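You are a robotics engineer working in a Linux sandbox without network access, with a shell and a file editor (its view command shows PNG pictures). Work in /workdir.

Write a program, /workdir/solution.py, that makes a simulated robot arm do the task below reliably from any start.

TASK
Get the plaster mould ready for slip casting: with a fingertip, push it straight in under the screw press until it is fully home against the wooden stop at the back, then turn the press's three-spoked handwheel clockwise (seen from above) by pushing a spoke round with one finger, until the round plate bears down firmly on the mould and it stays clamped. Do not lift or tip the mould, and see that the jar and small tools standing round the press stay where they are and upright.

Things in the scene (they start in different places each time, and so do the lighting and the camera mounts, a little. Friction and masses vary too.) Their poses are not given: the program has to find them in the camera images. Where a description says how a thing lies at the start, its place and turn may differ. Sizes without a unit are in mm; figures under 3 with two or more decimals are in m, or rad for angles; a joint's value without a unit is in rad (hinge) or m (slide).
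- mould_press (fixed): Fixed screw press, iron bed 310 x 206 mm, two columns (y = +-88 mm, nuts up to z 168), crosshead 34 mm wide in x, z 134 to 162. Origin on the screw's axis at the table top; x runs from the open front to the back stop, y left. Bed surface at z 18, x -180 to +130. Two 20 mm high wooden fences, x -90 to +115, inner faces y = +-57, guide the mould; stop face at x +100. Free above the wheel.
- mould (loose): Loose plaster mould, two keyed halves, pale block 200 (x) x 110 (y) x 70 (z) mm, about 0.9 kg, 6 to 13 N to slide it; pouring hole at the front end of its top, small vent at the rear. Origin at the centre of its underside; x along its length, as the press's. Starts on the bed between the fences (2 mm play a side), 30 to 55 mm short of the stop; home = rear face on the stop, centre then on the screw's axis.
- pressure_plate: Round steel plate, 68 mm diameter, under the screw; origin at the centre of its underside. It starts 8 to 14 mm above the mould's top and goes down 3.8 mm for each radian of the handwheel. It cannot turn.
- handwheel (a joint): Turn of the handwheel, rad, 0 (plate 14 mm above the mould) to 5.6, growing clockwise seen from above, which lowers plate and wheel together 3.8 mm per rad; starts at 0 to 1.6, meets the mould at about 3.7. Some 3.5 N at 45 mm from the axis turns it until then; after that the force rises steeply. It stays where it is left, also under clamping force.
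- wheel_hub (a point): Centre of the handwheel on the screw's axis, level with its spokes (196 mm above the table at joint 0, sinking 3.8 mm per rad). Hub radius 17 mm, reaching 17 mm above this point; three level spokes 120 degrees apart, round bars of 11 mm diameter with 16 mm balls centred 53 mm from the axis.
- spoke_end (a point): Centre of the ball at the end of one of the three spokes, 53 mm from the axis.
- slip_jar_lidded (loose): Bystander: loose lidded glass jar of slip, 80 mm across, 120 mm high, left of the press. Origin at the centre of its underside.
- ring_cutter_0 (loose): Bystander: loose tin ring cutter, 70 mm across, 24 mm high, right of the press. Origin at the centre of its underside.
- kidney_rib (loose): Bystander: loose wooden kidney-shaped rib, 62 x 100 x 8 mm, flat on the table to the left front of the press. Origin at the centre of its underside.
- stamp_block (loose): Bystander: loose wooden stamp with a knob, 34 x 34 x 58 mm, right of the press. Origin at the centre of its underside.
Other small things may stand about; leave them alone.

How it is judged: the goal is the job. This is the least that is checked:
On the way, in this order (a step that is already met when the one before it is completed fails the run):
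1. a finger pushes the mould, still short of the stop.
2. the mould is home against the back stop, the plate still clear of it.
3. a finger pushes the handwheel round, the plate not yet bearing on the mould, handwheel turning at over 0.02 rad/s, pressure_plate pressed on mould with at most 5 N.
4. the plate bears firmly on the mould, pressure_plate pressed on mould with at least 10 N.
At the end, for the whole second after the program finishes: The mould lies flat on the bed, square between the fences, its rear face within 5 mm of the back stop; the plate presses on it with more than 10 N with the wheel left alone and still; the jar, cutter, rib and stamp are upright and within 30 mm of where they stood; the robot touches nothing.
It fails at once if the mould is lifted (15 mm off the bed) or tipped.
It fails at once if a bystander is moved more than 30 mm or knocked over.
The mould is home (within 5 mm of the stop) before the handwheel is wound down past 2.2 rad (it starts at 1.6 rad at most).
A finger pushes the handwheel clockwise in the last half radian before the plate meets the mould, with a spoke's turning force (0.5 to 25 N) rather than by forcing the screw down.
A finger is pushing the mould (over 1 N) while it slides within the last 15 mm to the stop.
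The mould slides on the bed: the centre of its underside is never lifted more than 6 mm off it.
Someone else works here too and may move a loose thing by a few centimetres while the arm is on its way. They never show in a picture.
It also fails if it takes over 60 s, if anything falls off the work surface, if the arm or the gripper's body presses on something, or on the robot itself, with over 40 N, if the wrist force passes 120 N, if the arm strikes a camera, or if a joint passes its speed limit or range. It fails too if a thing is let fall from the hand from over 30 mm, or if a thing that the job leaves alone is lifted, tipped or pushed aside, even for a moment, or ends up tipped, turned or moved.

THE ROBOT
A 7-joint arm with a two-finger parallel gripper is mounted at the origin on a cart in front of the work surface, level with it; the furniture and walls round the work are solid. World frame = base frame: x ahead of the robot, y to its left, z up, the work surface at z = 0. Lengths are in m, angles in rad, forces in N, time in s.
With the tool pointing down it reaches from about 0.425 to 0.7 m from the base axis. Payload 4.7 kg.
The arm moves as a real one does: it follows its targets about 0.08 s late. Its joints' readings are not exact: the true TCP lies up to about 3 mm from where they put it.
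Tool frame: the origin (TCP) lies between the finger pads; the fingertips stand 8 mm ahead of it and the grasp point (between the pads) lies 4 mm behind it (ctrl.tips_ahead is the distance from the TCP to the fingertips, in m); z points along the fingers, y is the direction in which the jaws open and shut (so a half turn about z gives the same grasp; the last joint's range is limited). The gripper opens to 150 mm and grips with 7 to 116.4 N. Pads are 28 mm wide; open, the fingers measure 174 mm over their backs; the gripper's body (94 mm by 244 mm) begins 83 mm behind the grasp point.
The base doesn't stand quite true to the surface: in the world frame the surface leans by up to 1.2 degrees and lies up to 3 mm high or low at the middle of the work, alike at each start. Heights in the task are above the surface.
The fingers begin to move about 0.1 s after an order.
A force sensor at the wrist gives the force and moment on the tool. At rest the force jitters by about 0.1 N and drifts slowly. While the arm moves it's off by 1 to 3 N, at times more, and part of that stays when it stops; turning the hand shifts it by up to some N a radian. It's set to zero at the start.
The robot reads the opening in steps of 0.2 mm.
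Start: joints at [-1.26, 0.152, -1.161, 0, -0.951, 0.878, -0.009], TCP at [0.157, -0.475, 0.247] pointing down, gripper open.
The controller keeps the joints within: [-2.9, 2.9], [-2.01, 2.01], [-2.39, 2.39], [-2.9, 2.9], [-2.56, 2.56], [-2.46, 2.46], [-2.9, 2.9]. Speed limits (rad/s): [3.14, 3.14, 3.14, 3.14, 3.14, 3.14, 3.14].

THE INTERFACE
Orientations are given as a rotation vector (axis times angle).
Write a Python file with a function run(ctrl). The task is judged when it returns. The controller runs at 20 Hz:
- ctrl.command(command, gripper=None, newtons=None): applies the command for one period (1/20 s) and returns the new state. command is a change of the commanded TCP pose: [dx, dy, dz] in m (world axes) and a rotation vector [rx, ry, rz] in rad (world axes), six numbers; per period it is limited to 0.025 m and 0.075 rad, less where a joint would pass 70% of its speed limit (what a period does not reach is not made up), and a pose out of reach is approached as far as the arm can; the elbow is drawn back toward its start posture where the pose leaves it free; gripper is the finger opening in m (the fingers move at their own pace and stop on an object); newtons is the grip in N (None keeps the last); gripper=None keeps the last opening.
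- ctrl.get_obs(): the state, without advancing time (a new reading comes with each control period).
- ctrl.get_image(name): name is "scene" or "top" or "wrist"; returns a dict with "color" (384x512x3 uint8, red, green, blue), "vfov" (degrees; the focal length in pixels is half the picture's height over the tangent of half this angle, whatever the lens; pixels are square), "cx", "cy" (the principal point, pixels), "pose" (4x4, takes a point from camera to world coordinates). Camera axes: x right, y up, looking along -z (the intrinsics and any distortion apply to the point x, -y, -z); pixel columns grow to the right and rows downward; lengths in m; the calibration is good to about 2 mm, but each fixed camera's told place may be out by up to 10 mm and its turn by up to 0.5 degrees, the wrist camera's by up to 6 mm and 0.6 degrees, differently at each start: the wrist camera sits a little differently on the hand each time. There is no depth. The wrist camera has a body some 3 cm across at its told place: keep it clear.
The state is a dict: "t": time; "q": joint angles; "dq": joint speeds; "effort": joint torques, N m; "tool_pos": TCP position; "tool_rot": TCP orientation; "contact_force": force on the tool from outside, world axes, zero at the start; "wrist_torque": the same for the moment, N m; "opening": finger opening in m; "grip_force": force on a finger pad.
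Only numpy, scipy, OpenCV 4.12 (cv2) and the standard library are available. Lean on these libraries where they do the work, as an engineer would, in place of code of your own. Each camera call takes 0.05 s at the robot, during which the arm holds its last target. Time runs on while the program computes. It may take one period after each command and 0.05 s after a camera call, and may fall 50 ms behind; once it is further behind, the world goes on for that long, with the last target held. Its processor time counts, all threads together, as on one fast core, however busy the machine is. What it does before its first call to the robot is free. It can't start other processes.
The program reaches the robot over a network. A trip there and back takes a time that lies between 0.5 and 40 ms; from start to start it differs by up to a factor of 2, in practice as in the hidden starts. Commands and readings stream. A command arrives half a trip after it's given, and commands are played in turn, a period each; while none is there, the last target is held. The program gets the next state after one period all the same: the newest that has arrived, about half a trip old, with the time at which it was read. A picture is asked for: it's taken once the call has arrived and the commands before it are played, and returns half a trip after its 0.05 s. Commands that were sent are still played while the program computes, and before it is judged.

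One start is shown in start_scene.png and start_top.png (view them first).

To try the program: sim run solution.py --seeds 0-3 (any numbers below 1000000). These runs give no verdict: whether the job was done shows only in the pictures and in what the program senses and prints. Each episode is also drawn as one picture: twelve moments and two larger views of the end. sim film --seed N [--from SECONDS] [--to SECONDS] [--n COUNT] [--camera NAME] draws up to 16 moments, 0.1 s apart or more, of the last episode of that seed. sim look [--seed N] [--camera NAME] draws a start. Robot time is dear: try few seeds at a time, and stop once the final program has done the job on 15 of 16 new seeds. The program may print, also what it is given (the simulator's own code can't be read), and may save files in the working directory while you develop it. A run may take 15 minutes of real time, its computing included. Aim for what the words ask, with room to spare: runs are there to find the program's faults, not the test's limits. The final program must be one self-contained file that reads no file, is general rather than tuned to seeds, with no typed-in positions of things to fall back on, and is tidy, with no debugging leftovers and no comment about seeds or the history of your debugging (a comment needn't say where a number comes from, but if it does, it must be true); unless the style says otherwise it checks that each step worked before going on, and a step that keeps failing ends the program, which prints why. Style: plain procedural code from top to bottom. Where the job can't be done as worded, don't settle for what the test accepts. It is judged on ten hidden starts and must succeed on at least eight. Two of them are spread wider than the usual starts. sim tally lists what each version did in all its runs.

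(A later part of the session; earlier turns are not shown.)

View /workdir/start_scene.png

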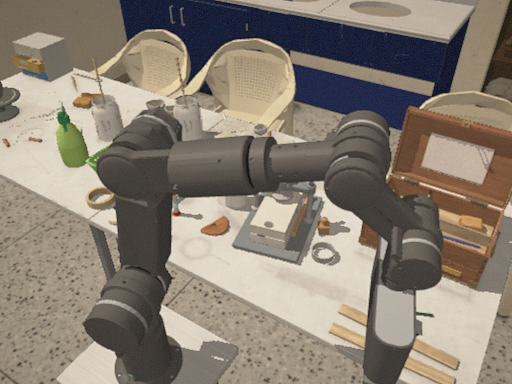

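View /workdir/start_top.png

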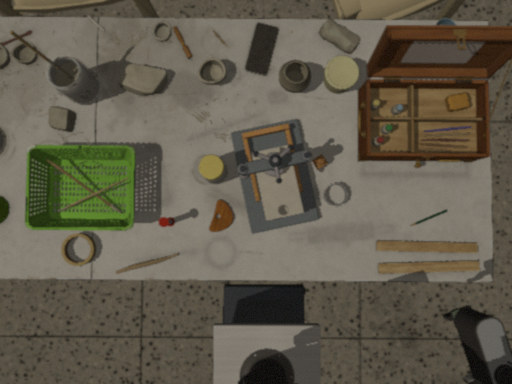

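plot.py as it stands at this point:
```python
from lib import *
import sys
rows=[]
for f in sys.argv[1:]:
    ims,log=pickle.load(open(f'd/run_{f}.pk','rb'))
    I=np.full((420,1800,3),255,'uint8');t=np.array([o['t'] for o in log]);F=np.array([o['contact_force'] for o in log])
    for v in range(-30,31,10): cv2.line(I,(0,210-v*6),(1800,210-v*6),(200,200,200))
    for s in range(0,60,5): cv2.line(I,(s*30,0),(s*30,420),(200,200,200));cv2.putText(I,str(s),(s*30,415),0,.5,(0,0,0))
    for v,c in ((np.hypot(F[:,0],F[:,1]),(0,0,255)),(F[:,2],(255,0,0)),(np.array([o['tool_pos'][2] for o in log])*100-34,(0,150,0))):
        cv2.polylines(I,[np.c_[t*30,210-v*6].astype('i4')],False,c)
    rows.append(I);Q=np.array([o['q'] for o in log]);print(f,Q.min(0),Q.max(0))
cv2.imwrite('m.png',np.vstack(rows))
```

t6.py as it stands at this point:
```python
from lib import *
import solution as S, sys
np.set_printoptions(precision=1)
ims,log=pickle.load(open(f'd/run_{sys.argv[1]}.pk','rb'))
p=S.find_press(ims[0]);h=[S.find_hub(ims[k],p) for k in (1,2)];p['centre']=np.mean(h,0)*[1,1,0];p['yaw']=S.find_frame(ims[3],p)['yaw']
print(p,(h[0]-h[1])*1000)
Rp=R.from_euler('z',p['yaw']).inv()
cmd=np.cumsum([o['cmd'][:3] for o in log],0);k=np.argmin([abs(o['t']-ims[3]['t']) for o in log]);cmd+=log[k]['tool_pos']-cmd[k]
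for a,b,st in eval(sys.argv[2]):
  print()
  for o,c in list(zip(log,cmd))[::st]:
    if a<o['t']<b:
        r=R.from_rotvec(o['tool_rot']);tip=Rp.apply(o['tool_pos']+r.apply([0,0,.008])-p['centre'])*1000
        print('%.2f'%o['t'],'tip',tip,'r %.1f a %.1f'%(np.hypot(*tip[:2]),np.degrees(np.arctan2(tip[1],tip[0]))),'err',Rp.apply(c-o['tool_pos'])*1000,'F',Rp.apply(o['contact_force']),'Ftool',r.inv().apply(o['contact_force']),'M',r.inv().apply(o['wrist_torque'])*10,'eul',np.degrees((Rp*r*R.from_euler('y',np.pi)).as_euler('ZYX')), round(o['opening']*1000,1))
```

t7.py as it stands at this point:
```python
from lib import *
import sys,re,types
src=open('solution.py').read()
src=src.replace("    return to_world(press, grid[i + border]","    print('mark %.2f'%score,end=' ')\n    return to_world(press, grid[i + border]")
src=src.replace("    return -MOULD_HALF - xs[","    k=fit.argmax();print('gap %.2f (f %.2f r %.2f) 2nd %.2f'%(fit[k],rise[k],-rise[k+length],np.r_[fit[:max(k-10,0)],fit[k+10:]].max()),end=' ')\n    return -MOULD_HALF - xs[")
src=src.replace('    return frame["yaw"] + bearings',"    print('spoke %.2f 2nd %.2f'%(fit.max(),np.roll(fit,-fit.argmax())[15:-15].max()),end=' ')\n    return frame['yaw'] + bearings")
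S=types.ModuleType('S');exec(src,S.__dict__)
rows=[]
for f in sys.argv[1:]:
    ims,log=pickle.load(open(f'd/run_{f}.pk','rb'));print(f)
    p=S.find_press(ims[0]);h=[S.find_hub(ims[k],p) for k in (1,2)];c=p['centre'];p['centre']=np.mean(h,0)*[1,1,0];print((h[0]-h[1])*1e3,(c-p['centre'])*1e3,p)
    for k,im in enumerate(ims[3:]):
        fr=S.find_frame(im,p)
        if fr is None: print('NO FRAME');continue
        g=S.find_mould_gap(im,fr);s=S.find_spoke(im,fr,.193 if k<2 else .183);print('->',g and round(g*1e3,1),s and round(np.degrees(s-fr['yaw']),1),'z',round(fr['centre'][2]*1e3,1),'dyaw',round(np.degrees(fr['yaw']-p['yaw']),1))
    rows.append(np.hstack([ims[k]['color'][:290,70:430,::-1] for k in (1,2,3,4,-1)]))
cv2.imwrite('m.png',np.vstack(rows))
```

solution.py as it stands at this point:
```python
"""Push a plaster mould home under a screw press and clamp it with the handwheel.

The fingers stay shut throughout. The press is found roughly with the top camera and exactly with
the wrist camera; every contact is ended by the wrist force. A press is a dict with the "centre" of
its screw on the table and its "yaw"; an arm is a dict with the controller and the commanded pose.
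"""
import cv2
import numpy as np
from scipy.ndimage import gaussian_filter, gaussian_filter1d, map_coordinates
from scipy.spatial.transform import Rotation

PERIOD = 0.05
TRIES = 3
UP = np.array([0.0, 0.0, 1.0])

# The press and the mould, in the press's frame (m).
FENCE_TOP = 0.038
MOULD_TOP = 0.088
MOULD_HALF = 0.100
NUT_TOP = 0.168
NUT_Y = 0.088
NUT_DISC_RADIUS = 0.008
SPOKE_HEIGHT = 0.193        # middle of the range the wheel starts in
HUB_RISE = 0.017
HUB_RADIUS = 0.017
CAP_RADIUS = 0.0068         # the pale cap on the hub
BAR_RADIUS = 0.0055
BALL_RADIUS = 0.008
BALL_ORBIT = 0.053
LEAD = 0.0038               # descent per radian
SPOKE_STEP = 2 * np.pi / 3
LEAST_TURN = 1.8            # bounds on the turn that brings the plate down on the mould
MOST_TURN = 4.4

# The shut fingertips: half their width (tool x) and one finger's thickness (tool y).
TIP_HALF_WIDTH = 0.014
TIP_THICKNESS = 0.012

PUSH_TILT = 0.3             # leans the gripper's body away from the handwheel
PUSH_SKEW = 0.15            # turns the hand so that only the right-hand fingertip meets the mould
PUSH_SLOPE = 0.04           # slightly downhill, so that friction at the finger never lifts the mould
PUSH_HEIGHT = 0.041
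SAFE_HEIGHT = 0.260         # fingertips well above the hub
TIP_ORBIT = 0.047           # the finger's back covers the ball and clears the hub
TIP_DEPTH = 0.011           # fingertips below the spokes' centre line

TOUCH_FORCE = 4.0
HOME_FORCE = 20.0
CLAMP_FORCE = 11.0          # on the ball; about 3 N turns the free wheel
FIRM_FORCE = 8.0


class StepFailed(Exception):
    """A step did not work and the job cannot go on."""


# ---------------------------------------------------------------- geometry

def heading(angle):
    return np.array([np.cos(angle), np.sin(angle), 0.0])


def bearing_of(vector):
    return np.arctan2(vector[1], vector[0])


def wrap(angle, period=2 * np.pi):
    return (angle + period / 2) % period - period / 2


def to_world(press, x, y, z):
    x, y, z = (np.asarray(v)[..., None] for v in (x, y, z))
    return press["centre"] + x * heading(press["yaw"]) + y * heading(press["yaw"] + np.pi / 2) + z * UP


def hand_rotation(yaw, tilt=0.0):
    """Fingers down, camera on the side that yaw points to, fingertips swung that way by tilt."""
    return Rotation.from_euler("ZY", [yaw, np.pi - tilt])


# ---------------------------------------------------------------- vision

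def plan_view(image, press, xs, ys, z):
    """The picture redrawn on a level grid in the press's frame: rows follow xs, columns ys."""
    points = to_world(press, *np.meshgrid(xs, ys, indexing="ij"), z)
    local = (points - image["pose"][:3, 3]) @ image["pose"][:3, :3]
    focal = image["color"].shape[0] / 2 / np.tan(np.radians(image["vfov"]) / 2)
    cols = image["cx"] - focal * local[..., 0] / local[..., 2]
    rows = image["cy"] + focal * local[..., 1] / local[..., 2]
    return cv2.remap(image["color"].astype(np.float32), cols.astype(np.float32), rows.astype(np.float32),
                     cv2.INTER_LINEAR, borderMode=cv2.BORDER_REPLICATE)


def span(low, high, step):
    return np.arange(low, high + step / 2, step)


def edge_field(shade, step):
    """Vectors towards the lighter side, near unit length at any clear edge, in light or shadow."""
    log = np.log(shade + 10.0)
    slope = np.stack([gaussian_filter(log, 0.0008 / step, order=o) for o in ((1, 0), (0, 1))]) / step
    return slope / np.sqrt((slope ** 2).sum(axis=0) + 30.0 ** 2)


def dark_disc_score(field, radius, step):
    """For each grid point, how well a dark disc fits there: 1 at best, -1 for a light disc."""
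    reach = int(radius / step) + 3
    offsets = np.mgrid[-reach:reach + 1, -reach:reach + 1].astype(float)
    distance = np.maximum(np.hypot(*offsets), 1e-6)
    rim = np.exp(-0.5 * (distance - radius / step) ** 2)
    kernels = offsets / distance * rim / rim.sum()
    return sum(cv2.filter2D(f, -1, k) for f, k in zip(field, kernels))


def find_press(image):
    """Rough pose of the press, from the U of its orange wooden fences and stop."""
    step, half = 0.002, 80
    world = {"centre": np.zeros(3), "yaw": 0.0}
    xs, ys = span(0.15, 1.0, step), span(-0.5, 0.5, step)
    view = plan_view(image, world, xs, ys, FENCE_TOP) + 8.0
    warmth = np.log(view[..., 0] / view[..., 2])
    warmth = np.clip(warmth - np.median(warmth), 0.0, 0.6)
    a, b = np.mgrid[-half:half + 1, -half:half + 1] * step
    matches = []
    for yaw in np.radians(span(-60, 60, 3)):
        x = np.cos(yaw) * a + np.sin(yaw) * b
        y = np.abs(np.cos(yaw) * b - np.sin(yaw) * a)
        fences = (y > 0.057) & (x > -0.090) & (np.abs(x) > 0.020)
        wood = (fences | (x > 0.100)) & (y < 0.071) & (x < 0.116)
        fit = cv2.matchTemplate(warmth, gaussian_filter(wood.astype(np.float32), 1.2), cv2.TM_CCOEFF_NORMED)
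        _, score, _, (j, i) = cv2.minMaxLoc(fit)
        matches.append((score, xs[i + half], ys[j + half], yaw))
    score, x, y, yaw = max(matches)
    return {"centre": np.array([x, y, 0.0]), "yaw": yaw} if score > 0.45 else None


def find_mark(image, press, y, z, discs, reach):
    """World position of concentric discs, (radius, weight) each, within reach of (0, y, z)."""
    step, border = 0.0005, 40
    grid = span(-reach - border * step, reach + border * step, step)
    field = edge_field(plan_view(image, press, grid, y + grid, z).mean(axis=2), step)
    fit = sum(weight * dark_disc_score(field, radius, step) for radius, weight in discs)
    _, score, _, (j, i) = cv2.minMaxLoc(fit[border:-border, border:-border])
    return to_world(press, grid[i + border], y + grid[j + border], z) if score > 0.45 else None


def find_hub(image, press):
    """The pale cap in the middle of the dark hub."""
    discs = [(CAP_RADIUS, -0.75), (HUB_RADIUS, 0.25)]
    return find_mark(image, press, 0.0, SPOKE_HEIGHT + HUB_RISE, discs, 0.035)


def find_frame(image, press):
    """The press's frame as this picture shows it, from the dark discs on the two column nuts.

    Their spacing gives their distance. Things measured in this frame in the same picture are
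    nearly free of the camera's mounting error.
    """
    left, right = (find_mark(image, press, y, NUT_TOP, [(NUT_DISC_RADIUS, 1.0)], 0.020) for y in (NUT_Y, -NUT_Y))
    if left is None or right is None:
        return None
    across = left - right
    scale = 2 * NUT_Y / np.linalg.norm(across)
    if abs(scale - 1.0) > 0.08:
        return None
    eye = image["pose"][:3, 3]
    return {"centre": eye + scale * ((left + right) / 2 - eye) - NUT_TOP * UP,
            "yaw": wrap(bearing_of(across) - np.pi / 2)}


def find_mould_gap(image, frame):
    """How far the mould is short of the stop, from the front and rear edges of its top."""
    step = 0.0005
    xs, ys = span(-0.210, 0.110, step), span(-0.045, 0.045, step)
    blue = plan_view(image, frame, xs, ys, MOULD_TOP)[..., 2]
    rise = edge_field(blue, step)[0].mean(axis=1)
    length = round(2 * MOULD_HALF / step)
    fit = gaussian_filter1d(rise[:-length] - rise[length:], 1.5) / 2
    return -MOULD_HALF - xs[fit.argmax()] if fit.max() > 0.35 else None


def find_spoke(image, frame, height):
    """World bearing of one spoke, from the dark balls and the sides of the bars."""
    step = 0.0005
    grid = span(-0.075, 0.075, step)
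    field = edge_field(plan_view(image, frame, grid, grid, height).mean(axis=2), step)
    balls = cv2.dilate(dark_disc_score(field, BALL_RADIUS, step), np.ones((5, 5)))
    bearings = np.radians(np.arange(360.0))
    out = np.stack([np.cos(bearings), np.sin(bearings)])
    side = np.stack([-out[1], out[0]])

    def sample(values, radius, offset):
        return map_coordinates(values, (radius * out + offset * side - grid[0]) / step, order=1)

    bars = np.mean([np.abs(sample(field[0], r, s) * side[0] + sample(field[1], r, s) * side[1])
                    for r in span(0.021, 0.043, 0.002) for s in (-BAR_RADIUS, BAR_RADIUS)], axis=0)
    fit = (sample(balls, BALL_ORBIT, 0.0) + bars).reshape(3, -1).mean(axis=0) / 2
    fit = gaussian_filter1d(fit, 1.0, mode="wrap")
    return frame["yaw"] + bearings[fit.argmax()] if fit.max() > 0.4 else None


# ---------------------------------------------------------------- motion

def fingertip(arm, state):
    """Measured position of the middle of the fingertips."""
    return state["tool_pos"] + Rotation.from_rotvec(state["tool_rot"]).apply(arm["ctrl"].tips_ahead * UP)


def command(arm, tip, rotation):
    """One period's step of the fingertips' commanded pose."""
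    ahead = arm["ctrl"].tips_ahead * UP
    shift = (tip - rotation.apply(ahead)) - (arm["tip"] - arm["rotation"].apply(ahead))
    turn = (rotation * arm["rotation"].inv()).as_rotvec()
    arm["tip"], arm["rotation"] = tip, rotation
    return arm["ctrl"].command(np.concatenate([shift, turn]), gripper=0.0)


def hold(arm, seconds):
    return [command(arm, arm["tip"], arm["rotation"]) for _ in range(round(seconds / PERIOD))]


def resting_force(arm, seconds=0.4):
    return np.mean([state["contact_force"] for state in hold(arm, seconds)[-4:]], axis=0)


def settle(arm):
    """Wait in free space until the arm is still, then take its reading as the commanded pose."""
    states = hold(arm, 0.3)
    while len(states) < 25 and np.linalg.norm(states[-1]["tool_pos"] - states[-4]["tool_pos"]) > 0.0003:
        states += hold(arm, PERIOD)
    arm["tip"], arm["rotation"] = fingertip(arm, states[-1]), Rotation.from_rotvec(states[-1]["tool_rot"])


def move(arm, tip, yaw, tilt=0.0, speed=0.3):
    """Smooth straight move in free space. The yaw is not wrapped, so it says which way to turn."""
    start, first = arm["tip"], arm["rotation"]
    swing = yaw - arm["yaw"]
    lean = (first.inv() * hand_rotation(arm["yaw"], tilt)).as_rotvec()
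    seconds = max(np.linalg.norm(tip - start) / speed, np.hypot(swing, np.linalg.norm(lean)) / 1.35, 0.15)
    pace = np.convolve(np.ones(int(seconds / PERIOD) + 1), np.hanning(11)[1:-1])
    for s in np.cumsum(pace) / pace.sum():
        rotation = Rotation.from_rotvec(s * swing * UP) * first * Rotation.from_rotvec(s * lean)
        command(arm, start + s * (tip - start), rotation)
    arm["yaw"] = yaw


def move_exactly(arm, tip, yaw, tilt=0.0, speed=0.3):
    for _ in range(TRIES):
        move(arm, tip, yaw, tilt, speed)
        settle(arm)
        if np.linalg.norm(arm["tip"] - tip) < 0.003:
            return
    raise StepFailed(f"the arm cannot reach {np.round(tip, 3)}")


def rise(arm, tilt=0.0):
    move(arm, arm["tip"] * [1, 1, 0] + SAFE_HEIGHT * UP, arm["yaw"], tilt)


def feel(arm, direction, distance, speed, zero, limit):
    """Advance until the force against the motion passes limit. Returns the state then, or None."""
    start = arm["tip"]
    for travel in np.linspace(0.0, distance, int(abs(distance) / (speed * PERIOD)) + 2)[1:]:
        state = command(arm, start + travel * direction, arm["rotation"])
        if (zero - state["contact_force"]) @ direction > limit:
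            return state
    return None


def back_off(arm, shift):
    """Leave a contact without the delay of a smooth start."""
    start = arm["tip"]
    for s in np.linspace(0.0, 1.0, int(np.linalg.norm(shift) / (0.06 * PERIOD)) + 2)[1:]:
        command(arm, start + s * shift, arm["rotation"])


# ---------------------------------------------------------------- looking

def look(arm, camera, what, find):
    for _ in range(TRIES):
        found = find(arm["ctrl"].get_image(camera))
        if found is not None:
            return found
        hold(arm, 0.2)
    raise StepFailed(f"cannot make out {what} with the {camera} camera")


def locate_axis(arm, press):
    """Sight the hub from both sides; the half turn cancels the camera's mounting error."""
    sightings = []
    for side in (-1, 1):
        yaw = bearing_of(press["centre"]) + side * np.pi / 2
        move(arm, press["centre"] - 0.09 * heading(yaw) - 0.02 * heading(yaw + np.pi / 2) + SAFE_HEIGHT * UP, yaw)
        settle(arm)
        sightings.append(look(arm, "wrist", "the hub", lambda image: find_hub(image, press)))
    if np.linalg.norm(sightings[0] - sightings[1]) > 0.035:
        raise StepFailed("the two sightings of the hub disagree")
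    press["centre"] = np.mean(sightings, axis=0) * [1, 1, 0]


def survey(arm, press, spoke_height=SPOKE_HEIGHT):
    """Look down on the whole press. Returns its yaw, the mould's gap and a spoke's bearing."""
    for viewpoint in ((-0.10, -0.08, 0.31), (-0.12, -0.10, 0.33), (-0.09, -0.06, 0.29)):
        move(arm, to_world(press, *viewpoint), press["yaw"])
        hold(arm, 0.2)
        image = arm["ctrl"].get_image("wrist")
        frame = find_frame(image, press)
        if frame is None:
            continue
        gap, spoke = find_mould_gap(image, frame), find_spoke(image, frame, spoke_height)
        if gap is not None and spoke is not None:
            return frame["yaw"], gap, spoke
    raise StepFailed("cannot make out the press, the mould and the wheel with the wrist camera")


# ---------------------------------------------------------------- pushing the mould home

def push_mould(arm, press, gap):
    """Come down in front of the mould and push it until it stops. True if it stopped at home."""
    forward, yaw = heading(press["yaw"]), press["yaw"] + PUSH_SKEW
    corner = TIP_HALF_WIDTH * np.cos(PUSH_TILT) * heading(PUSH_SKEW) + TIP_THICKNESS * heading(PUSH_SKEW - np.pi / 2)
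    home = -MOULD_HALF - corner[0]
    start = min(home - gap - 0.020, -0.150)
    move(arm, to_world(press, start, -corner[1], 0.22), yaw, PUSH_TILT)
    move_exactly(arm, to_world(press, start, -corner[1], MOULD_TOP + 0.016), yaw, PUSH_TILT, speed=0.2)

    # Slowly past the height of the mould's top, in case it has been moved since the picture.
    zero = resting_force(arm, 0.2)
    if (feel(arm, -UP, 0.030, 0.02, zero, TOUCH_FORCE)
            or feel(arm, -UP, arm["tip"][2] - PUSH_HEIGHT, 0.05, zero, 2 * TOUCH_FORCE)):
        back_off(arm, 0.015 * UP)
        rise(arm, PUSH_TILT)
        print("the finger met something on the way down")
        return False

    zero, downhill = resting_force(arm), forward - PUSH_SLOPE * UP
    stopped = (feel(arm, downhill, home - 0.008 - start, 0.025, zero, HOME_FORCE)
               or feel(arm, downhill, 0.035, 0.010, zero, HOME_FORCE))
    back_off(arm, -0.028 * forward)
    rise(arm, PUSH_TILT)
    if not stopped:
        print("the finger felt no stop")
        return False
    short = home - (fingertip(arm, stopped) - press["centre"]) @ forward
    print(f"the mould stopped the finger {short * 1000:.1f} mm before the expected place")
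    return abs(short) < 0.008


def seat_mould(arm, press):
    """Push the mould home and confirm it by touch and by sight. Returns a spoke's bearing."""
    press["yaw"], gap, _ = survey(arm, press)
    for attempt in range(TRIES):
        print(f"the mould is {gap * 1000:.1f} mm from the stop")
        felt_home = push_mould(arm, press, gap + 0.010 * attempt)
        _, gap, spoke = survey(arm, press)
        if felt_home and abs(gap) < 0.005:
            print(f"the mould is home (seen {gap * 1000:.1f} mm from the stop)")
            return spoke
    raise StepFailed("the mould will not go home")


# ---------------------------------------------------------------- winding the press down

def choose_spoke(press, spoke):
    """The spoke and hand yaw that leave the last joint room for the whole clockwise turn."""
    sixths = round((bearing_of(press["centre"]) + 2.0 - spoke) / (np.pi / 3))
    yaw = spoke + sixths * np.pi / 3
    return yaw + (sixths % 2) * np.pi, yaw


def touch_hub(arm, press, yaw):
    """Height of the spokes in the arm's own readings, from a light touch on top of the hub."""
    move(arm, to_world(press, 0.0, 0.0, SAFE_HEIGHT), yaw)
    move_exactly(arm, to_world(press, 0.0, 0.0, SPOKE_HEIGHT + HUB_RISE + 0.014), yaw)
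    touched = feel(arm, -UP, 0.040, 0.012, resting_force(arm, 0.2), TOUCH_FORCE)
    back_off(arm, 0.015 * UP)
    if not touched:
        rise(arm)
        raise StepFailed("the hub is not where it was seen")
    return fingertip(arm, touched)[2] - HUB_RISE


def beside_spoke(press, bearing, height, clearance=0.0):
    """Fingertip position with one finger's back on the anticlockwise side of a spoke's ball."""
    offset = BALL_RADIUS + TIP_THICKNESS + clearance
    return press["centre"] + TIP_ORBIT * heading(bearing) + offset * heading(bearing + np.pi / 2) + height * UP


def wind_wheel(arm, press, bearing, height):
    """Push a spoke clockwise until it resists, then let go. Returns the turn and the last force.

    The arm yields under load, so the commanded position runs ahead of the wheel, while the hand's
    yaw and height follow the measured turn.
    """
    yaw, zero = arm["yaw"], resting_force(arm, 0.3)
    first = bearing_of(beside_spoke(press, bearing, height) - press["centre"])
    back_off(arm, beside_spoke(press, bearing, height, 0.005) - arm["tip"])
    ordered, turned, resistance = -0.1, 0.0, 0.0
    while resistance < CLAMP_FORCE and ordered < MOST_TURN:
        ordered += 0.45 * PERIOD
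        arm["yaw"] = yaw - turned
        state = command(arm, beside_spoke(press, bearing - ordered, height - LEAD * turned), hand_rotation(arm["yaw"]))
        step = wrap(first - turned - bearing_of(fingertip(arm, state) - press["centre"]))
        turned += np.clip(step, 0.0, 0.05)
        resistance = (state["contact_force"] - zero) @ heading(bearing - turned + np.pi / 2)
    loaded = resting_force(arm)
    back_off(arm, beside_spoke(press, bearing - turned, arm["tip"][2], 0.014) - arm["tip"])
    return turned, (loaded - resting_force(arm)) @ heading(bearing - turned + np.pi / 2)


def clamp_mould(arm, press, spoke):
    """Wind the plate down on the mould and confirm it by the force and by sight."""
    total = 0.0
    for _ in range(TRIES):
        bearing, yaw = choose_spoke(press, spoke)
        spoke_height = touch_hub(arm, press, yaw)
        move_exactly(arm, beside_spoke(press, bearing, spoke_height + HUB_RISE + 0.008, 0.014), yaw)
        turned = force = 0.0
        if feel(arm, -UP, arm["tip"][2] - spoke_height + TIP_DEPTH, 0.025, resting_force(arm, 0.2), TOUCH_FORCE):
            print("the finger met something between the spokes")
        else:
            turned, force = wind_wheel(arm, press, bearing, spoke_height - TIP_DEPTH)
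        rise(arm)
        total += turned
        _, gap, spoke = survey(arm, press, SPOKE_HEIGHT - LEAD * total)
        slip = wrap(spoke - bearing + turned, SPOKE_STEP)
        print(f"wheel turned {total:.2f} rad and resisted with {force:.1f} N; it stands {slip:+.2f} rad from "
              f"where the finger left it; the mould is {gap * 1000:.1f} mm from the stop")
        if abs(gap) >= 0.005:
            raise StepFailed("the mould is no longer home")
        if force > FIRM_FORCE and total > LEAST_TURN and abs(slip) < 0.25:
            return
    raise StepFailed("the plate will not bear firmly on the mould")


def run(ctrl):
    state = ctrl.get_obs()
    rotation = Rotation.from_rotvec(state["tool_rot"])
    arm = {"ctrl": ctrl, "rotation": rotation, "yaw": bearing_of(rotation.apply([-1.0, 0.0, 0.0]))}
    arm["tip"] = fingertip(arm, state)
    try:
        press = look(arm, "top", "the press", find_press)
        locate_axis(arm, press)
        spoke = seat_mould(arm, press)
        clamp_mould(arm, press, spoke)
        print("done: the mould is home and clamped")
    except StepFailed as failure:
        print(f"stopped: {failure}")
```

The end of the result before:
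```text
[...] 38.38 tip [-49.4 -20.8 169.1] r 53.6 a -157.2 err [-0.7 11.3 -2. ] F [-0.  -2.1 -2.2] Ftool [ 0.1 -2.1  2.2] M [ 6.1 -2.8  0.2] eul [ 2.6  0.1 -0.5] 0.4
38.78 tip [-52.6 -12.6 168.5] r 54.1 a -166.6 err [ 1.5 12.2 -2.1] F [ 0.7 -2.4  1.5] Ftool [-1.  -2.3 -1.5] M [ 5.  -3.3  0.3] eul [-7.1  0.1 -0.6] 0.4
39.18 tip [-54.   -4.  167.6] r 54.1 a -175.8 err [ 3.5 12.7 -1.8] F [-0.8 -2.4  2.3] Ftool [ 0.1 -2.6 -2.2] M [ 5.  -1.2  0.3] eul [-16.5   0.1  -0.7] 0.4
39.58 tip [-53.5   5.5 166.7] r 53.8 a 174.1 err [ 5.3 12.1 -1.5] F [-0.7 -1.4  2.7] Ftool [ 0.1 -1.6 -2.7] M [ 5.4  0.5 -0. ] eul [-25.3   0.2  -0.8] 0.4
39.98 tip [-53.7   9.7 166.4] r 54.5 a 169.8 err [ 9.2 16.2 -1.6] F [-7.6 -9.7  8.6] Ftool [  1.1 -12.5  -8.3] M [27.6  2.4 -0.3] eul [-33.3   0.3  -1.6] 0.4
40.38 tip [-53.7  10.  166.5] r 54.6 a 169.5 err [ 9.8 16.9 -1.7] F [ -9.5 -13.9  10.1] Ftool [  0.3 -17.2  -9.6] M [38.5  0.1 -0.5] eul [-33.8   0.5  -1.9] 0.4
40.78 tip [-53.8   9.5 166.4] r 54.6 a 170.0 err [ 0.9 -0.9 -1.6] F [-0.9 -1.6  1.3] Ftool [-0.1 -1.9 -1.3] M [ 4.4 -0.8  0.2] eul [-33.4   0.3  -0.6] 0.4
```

```bash
cd /workdir; cat > edit.py <<'E'
s=open('solution.py').read()
def rep(a,b):
    global s
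    assert s.count(a)==1,a
    s=s.replace(a,b)
rep('''    blue = plan_view(image, frame, xs, ys, MOULD_TOP)[..., 2]
    rise = edge_field(blue, step)[0].mean(axis=1)
    length = round(2 * MOULD_HALF / step)
    fit = gaussian_filter1d(rise[:-length] - rise[length:], 1.5) / 2
''','''    view = plan_view(image, frame, xs, ys, MOULD_TOP)
    # Plaster is redder than the iron bed and bluer than the wooden stop.
    edges = np.array([edge_field(view[..., channel], step)[0].mean(axis=1) for channel in (0, 2)])
    length = round(2 * MOULD_HALF / step)
    fit = gaussian_filter1d(edges.max(axis=0)[:-length] - edges.min(axis=0)[length:], 1.5) / 2
''')
rep("    start = min(home - gap - 0.020, -0.150)\n","    start = home - gap - 0.018\n")
rep("push_mould(arm, press, gap + 0.010 * attempt)","push_mould(arm, press, max(gap, WIDEST_GAP) + 0.015 * attempt)")
rep("NUT_TOP = 0.168\n","WIDEST_GAP = 0.055          # the farthest from the stop that the mould starts\nNUT_TOP = 0.168\n")
rep("HUB_RISE + 0.014), yaw)","HUB_RISE + 0.014), yaw, speed=0.1)")
rep("spoke_height + HUB_RISE + 0.008, 0.014), yaw)","spoke_height + HUB_RISE + 0.012, 0.014), yaw, speed=0.1)")
rep("ordered += 0.45 * PERIOD","ordered += (0.45 if resistance < EASE_FORCE else 0.2) * PERIOD")
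rep("CLAMP_FORCE = 11.0          # on the ball; about 3 N turns the free wheel\nFIRM_FORCE = 8.0\n","""EASE_FORCE = 6.0            # on a ball, where some 3 N turns the free wheel: slow down,
CLAMP_FORCE = 12.0          # stop,
FIRM_FORCE = 8.0            # and the least that counts as clamped
""")
open('solution.py','w').write(s)
E
python3 edit.py; python3 t7.py 28d74 fd042 7c44e a14d2 3015c | grep gap
cat solution.py > dev.py; cat >> dev.py <<'E'

WIDEST_GAP=0.115
_clamp=clamp_mould
def clamp_mould(arm,press,spoke):
    _clamp(arm,press,spoke)
    hold(arm,2.0)
    y=press['yaw'];f=heading(y)
    move(arm,to_world(press,0.16,0,0.28),y,-0.0); move(arm,to_world(press,0.15,0,0.2),y,-0.25)
    move_exactly(arm,to_world(press,0.135,0,0.056),y,-0.25,speed=0.15)
    z=resting_force(arm);st=arm['tip']
    for k in range(70):
        o=command(arm,st-f*k*0.0006,arm['rotation']);F=o['contact_force']-z
        if k>25 and k%2: print(round(o['t'],2),round((fingertip(arm,o)-press['centre'])@f*1e3,2),round(F@f,1),round(F[2],1))
        if F@f>30: break
    back_off(arm,0.02*f);rise(arm,-0.25)
E
cat wrap.txt >> dev.py; sim run dev.py --seeds 32
```

```text
seed 32: ran (55.76 s, 0.3 s of it while the program computed)
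  peaks (forces smoothed over 0.04 s; joint_speed as a share of its limit): {'wrist_N': 27.92, 'joint_speed': 0.53}
  printed:
    the mould is 39.5 mm from the stop
    the mould stopped the finger 0.2 mm before the expected place
    the mould is home (seen 0.5 mm from the stop)
    wheel turned 2.37 rad and resisted with 13.0 N; it stands +0.03 rad from where the finger left it; the mould is 0.5 mm from the stop
    50.88 120.12 -0.4 -0.4
    50.98 118.92 -0.1 -0.5
    51.08 117.69 -0.2 -0.5
    51.17 116.44 -0.4 -0.7
    51.27 115.23 -0.2 -0.4
    51.38 114.01 0.2 -0.4
    51.48 112.81 -0.4 -0.5
    51.58 111.61 -0.0 -0.2
    51.67 110.42 -0.1 -0.2
    51.77 110.31 2.1 -0.4
    51.88 110.23 4.3 -0.9
    51.98 110.22 4.4 -0.9
    52.08 110.18 6.2 -0.7
    52.17 110.15 7.9 -1.3
    52.27 110.14 9.2 -1.7
    52.38 110.11 10.7 -2.0
    52.48 110.09 12.0 -2.3
    52.58 110.06 13.5 -2.8
    52.67 110.05 15.0 -3.5
    52.77 110.03 16.7 -3.5
    52.88 110.01 17.9 -3.8
    52.98 109.99 19.3 -4.2
    done: the mould is home and clamped
    d/run_3015c.pk
seed 32 drawn, picture: /workdir/pics/film_8_32.png
1 run
Traceback (most recent call last):
  File "/workdir/t7.py", line 15, in <module>
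    g=S.find_mould_gap(im,fr);s=S.find_spoke(im,fr,.193 if k<2 else .183);print('->',g and round(g*1e3,1),s and round(np.degrees(s-fr['yaw']),1),'z',round(fr['centre'][2]*1e3,1),'dyaw',round(np.degrees(fr['yaw']-p['yaw']),1))
  File "<string>", line 183, in find_mould_gap
TypeError: 'function' object is not subscriptable
```

```bash
cd /workdir; sed -i 's/rise\[k\],-rise\[k+length\]/edges.max(0)[k],-edges.min(0)[k+length]/' t7.py; python3 t7.py 28d74 fd042 7c44e a14d2 3015c | grep gap; python3 plot.py 3015c; python3 t6.py 3015c "[(12,18,10)]" | cut -c1-120; sim film --seed 32 --from 12 --to 22 --n 6
```

View /workdir/m.png

View /workdir/pics/part_2_32.png

```text
mark 0.94 mark 0.96 gap 0.83 (f 0.97 r 0.73) 2nd 0.51 spoke 0.76 2nd 0.29 -> 49.0 70.0 z -10.0 dyaw 0.8
mark 0.95 mark 0.96 gap 0.92 (f 0.92 r 0.95) 2nd 0.39 spoke 0.76 2nd 0.29 -> 2.0 70.0 z -11.0 dyaw 0.8
mark 0.95 mark 0.96 gap 0.94 (f 0.96 r 0.95) 2nd 0.46 spoke 0.78 2nd 0.36 -> 2.0 28.0 z -10.0 dyaw 0.8
mark 0.96 mark 0.96 gap 0.94 (f 0.97 r 0.94) 2nd 0.58 spoke 0.72 2nd 0.44 -> 52.5 33.0 z -13.1 dyaw -0.8
mark 0.95 mark 0.96 gap 0.97 (f 0.98 r 0.97) 2nd 0.38 spoke 0.76 2nd 0.39 -> 1.0 33.0 z -13.1 dyaw -0.8
mark 0.96 mark 0.97 gap 0.96 (f 0.98 r 0.97) 2nd 0.38 spoke 0.74 2nd 0.37 -> 1.0 29.0 z -13.1 dyaw -0.8
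mark 0.95 mark 0.96 gap 0.96 (f 0.96 r 0.98) 2nd 0.49 spoke 0.72 2nd 0.30 -> 40.5 54.0 z -8.8 dyaw 1.8
mark 0.95 mark 0.96 gap 0.95 (f 0.96 r 0.97) 2nd 0.13 spoke 0.72 2nd 0.28 -> 2.0 54.0 z -7.8 dyaw 2.0
mark 0.94 mark 0.94 gap 0.96 (f 0.96 r 0.98) 2nd 0.37 spoke 0.76 2nd 0.33 -> 2.0 28.0 z -8.8 dyaw 1.8
mark 0.95 mark 0.94 gap 0.95 (f 0.96 r 0.98) 2nd 0.53 spoke 0.76 2nd 0.28 -> 46.5 56.0 z -6.9 dyaw 1.2
mark 0.95 mark 0.94 gap 0.97 (f 0.97 r 0.99) 2nd 0.12 spoke 0.75 2nd 0.25 -> 1.5 56.0 z -7.9 dyaw 1.2
mark 0.95 mark 0.94 gap 0.97 (f 0.97 r 0.99) 2nd 0.25 spoke 0.72 2nd 0.35 -> 1.5 29.0 z -6.8 dyaw 1.2
mark 0.95 mark 0.98 gap 0.85 (f 0.86 r 0.91) 2nd 0.67 spoke 0.78 2nd 0.36 -> 39.5 43.0 z -7.0 dyaw -0.3
mark 0.95 mark 0.98 gap 0.93 (f 0.92 r 0.97) 2nd 0.13 spoke 0.77 2nd 0.34 -> 0.5 42.0 z -6.9 dyaw -0.3
mark 0.96 mark 0.98 gap 0.92 (f 0.89 r 0.98) 2nd 0.28 spoke 0.77 2nd 0.39 -> 0.5 28.0 z -6.9 dyaw -0.3
3015c [-1.2658 -0.8447 -2.3521 -0.0649 -1.1873  0.1912 -1.7483] [ 0.2568  1.1328 -0.0351  0.0288 -0.2466  1.9685  1.7363]
{'centre': array([0.5, 0. , 0. ]), 'yaw': np.float64(-0.11051679163036976)} [ 1.9 -0.7  0. ]

12.04 tip [-248.    10.1  103.9] r 248.2 a 177.7 err [1.5 0.4 0.9] F [0.1 0.1 0.1] Ftool [-0.2  0.1 -0. ] M [-0.   4.9  
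12.54 tip [-247.9    9.7   97.3] r 248.1 a 177.8 err [ 1.4  0.8 -1.2] F [ 0.1 -0.3  0.3] Ftool [-0.2 -0.3 -0.2] M [-0.1 
13.04 tip [-247.9    9.8   87.8] r 248.1 a 177.7 err [ 1.3  0.7 -1.3] F [ 0.1 -0.2  0.5] Ftool [-0.2 -0.2 -0.5] M [-0.1 
13.54 tip [-247.6   10.    78.6] r 247.8 a 177.7 err [ 1.1  0.5 -1.8] F [0.2 0.1 0.5] Ftool [-0.3  0.1 -0.4] M [-0.1  5.
14.04 tip [-248.1   10.    59.9] r 248.3 a 177.7 err [ 1.5  0.4 -3.8] F [ 1.1 -0.3  0.2] Ftool [-1.1 -0.4  0.2] M [-0.1 
14.54 tip [-247.2    9.9   41.5] r 247.4 a 177.7 err [0.7 0.6 0.6] F [0.7 0.1 0.5] Ftool [-0.9  0.  -0.3] M [-0.2  4.8  
15.04 tip [-246.4    7.7   37.4] r 246.5 a 178.2 err [7.3 2.7 4.4] F [ 0.5 -0.  -0.2] Ftool [-0.4 -0.1  0.3] M [-0.4  4.
15.54 tip [-230.8    9.4   40.2] r 231.0 a 177.7 err [4.3 1.  1.1] F [-0.   0.3 -0.1] Ftool [0.  0.3 0.1] M [-0.   4.9  
16.04 tip [-218.     9.8   40.1] r 218.2 a 177.4 err [3.9 0.7 0.7] F [ 0.1  0.1 -0. ] Ftool [-0.1  0.1  0. ] M [-0.2  5.
16.54 tip [-205.5    9.9   39.6] r 205.7 a 177.3 err [3.9 0.6 0.7] F [0.6 0.  0.1] Ftool [-0.6 -0.1  0. ] M [-0.1  5.1  
17.04 tip [-193.     9.9   39.1] r 193.2 a 177.1 err [3.9 0.6 0.7] F [-0.3 -0.2 -0. ] Ftool [ 0.3 -0.1 -0.1] M [-0.2  5.
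17.54 tip [-180.4    9.9   38.6] r 180.7 a 176.9 err [3.9 0.6 0.7] F [ 0.1  0.2 -0.1] Ftool [-0.1  0.2  0.2] M [-0.1  5.
picture: /workdir/pics/part_2_32.png
```

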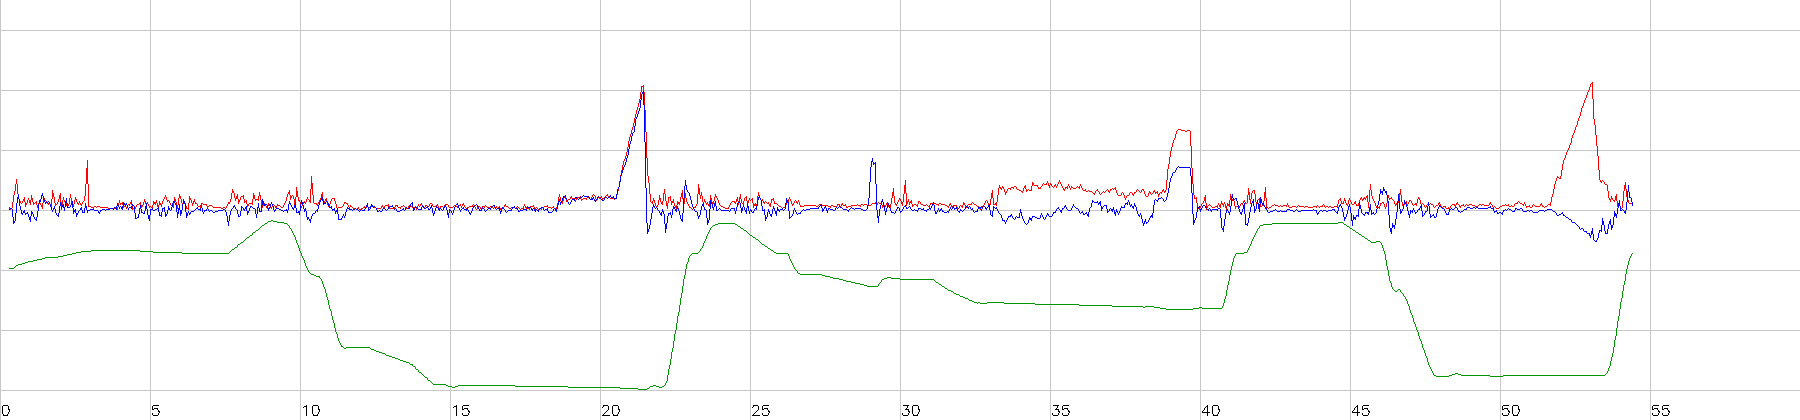

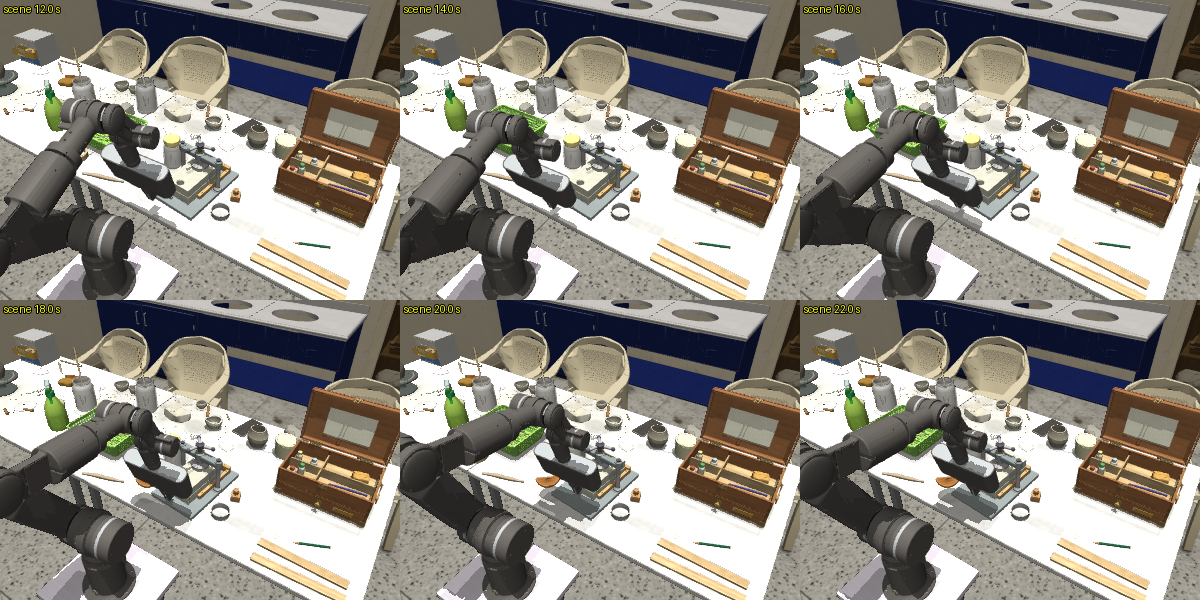

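```bash
cd /workdir; sed -i 's/back_off(/nudge(/; s/"""Leave a contact without the delay of a smooth start."""/"""A short, slow shift that starts at once, for leaving or nearing a contact."""/' solution.py; awk 'length>120' solution.py; sed -n 1,62p solution.py; sim run solution.py --seeds 1001-1004
```

```text
"""Push a plaster mould home under a screw press and clamp it with the handwheel.

The fingers stay shut throughout. The press is found roughly with the top camera and exactly with
the wrist camera; every contact is ended by the wrist force. A press is a dict with the "centre" of
its screw on the table and its "yaw"; an arm is a dict with the controller and the commanded pose.
"""
import cv2
import numpy as np
from scipy.ndimage import gaussian_filter, gaussian_filter1d, map_coordinates
from scipy.spatial.transform import Rotation

PERIOD = 0.05
TRIES = 3
UP = np.array([0.0, 0.0, 1.0])

# The press and the mould, in the press's frame (m).
FENCE_TOP = 0.038
MOULD_TOP = 0.088
MOULD_HALF = 0.100
WIDEST_GAP = 0.055          # the farthest from the stop that the mould starts
NUT_TOP = 0.168
NUT_Y = 0.088
NUT_DISC_RADIUS = 0.008
SPOKE_HEIGHT = 0.193        # middle of the range the wheel starts in
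HUB_RISE = 0.017
HUB_RADIUS = 0.017
CAP_RADIUS = 0.0068         # the pale cap on the hub
BAR_RADIUS = 0.0055
BALL_RADIUS = 0.008
BALL_ORBIT = 0.053
LEAD = 0.0038               # descent per radian
SPOKE_STEP = 2 * np.pi / 3
LEAST_TURN = 1.8            # bounds on the turn that brings the plate down on the mould
MOST_TURN = 4.4

# The shut fingertips: half their width (tool x) and one finger's thickness (tool y).
TIP_HALF_WIDTH = 0.014
TIP_THICKNESS = 0.012

PUSH_TILT = 0.3             # leans the gripper's body away from the handwheel
PUSH_SKEW = 0.15            # turns the hand so that only the right-hand fingertip meets the mould
PUSH_SLOPE = 0.04           # slightly downhill, so that friction at the finger never lifts the mould
PUSH_HEIGHT = 0.041
SAFE_HEIGHT = 0.260         # fingertips well above the hub
TIP_ORBIT = 0.047           # the finger's back covers the ball and clears the hub
TIP_DEPTH = 0.011           # fingertips below the spokes' centre line

TOUCH_FORCE = 4.0
HOME_FORCE = 20.0
EASE_FORCE = 6.0            # on a ball, where some 3 N turns the free wheel: slow down,
CLAMP_FORCE = 12.0          # stop,
FIRM_FORCE = 8.0            # and the least that counts as clamped


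class StepFailed(Exception):
    """A step did not work and the job cannot go on."""


# ---------------------------------------------------------------- geometry

def heading(angle):
    return np.array([np.cos(angle), np.sin(angle), 0.0])
seed 1001: ran (31.57 s, 0.13 s of it while the program computed)
  peaks (forces smoothed over 0.04 s; joint_speed as a share of its limit): {'wrist_N': 29.62, 'joint_speed': 0.49}
  printed:
    the mould is 55.5 mm from the stop
    the mould stopped the finger 0.2 mm before the expected place
    the mould is home (seen 1.5 mm from the stop)
    stopped: the arm cannot reach [0.554 0.095 0.22 ]
seed 1002: ran (39.83 s, 0.21 s of it while the program computed)
  peaks (forces smoothed over 0.04 s; joint_speed as a share of its limit): {'wrist_N': 27.41, 'joint_speed': 0.53}
  printed:
    the mould is 48.5 mm from the stop
    the mould stopped the finger 0.8 mm before the expected place
    the mould is home (seen 1.5 mm from the stop)
    wheel turned 2.37 rad and resisted with 13.3 N; it stands +0.02 rad from where the finger left it; the mould is 1.5 mm from the stop
    done: the mould is home and clamped
seed 1003: ran (40.76 s, 0.23 s of it while the program computed)
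  peaks (forces smoothed over 0.04 s; joint_speed as a share of its limit): {'wrist_N': 26.86, 'joint_speed': 0.51}
  printed:
    the mould is 37.5 mm from the stop
    the mould stopped the finger 0.4 mm before the expected place
    the mould is home (seen 0.5 mm from the stop)
    wheel turned 2.16 rad and resisted with 13.1 N; it stands +0.03 rad from where the finger left it; the mould is 0.5 mm from the stop
    done: the mould is home and clamped
seed 1004: ran (44.23 s, 0.16 s of it while the program computed)
  peaks (forces smoothed over 0.04 s; joint_speed as a share of its limit): {'wrist_N': 28.05, 'joint_speed': 0.48}
  printed:
    the mould is -1.0 mm from the stop
    the mould stopped the finger -0.1 mm before the expected place
    the mould is home (seen 2.0 mm from the stop)
    wheel turned 3.30 rad and resisted with 13.1 N; it stands +0.05 rad from where the finger left it; the mould is 1.5 mm from the stop
    done: the mould is home and clamped
seed 1001 drawn, picture: /workdir/pics/film_12_1001.png
seed 1002 drawn, picture: /workdir/pics/film_12_1002.png
seed 1003 drawn, picture: /workdir/pics/film_12_1003.png
seed 1004 drawn, picture: /workdir/pics/film_12_1004.png
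4 run
```

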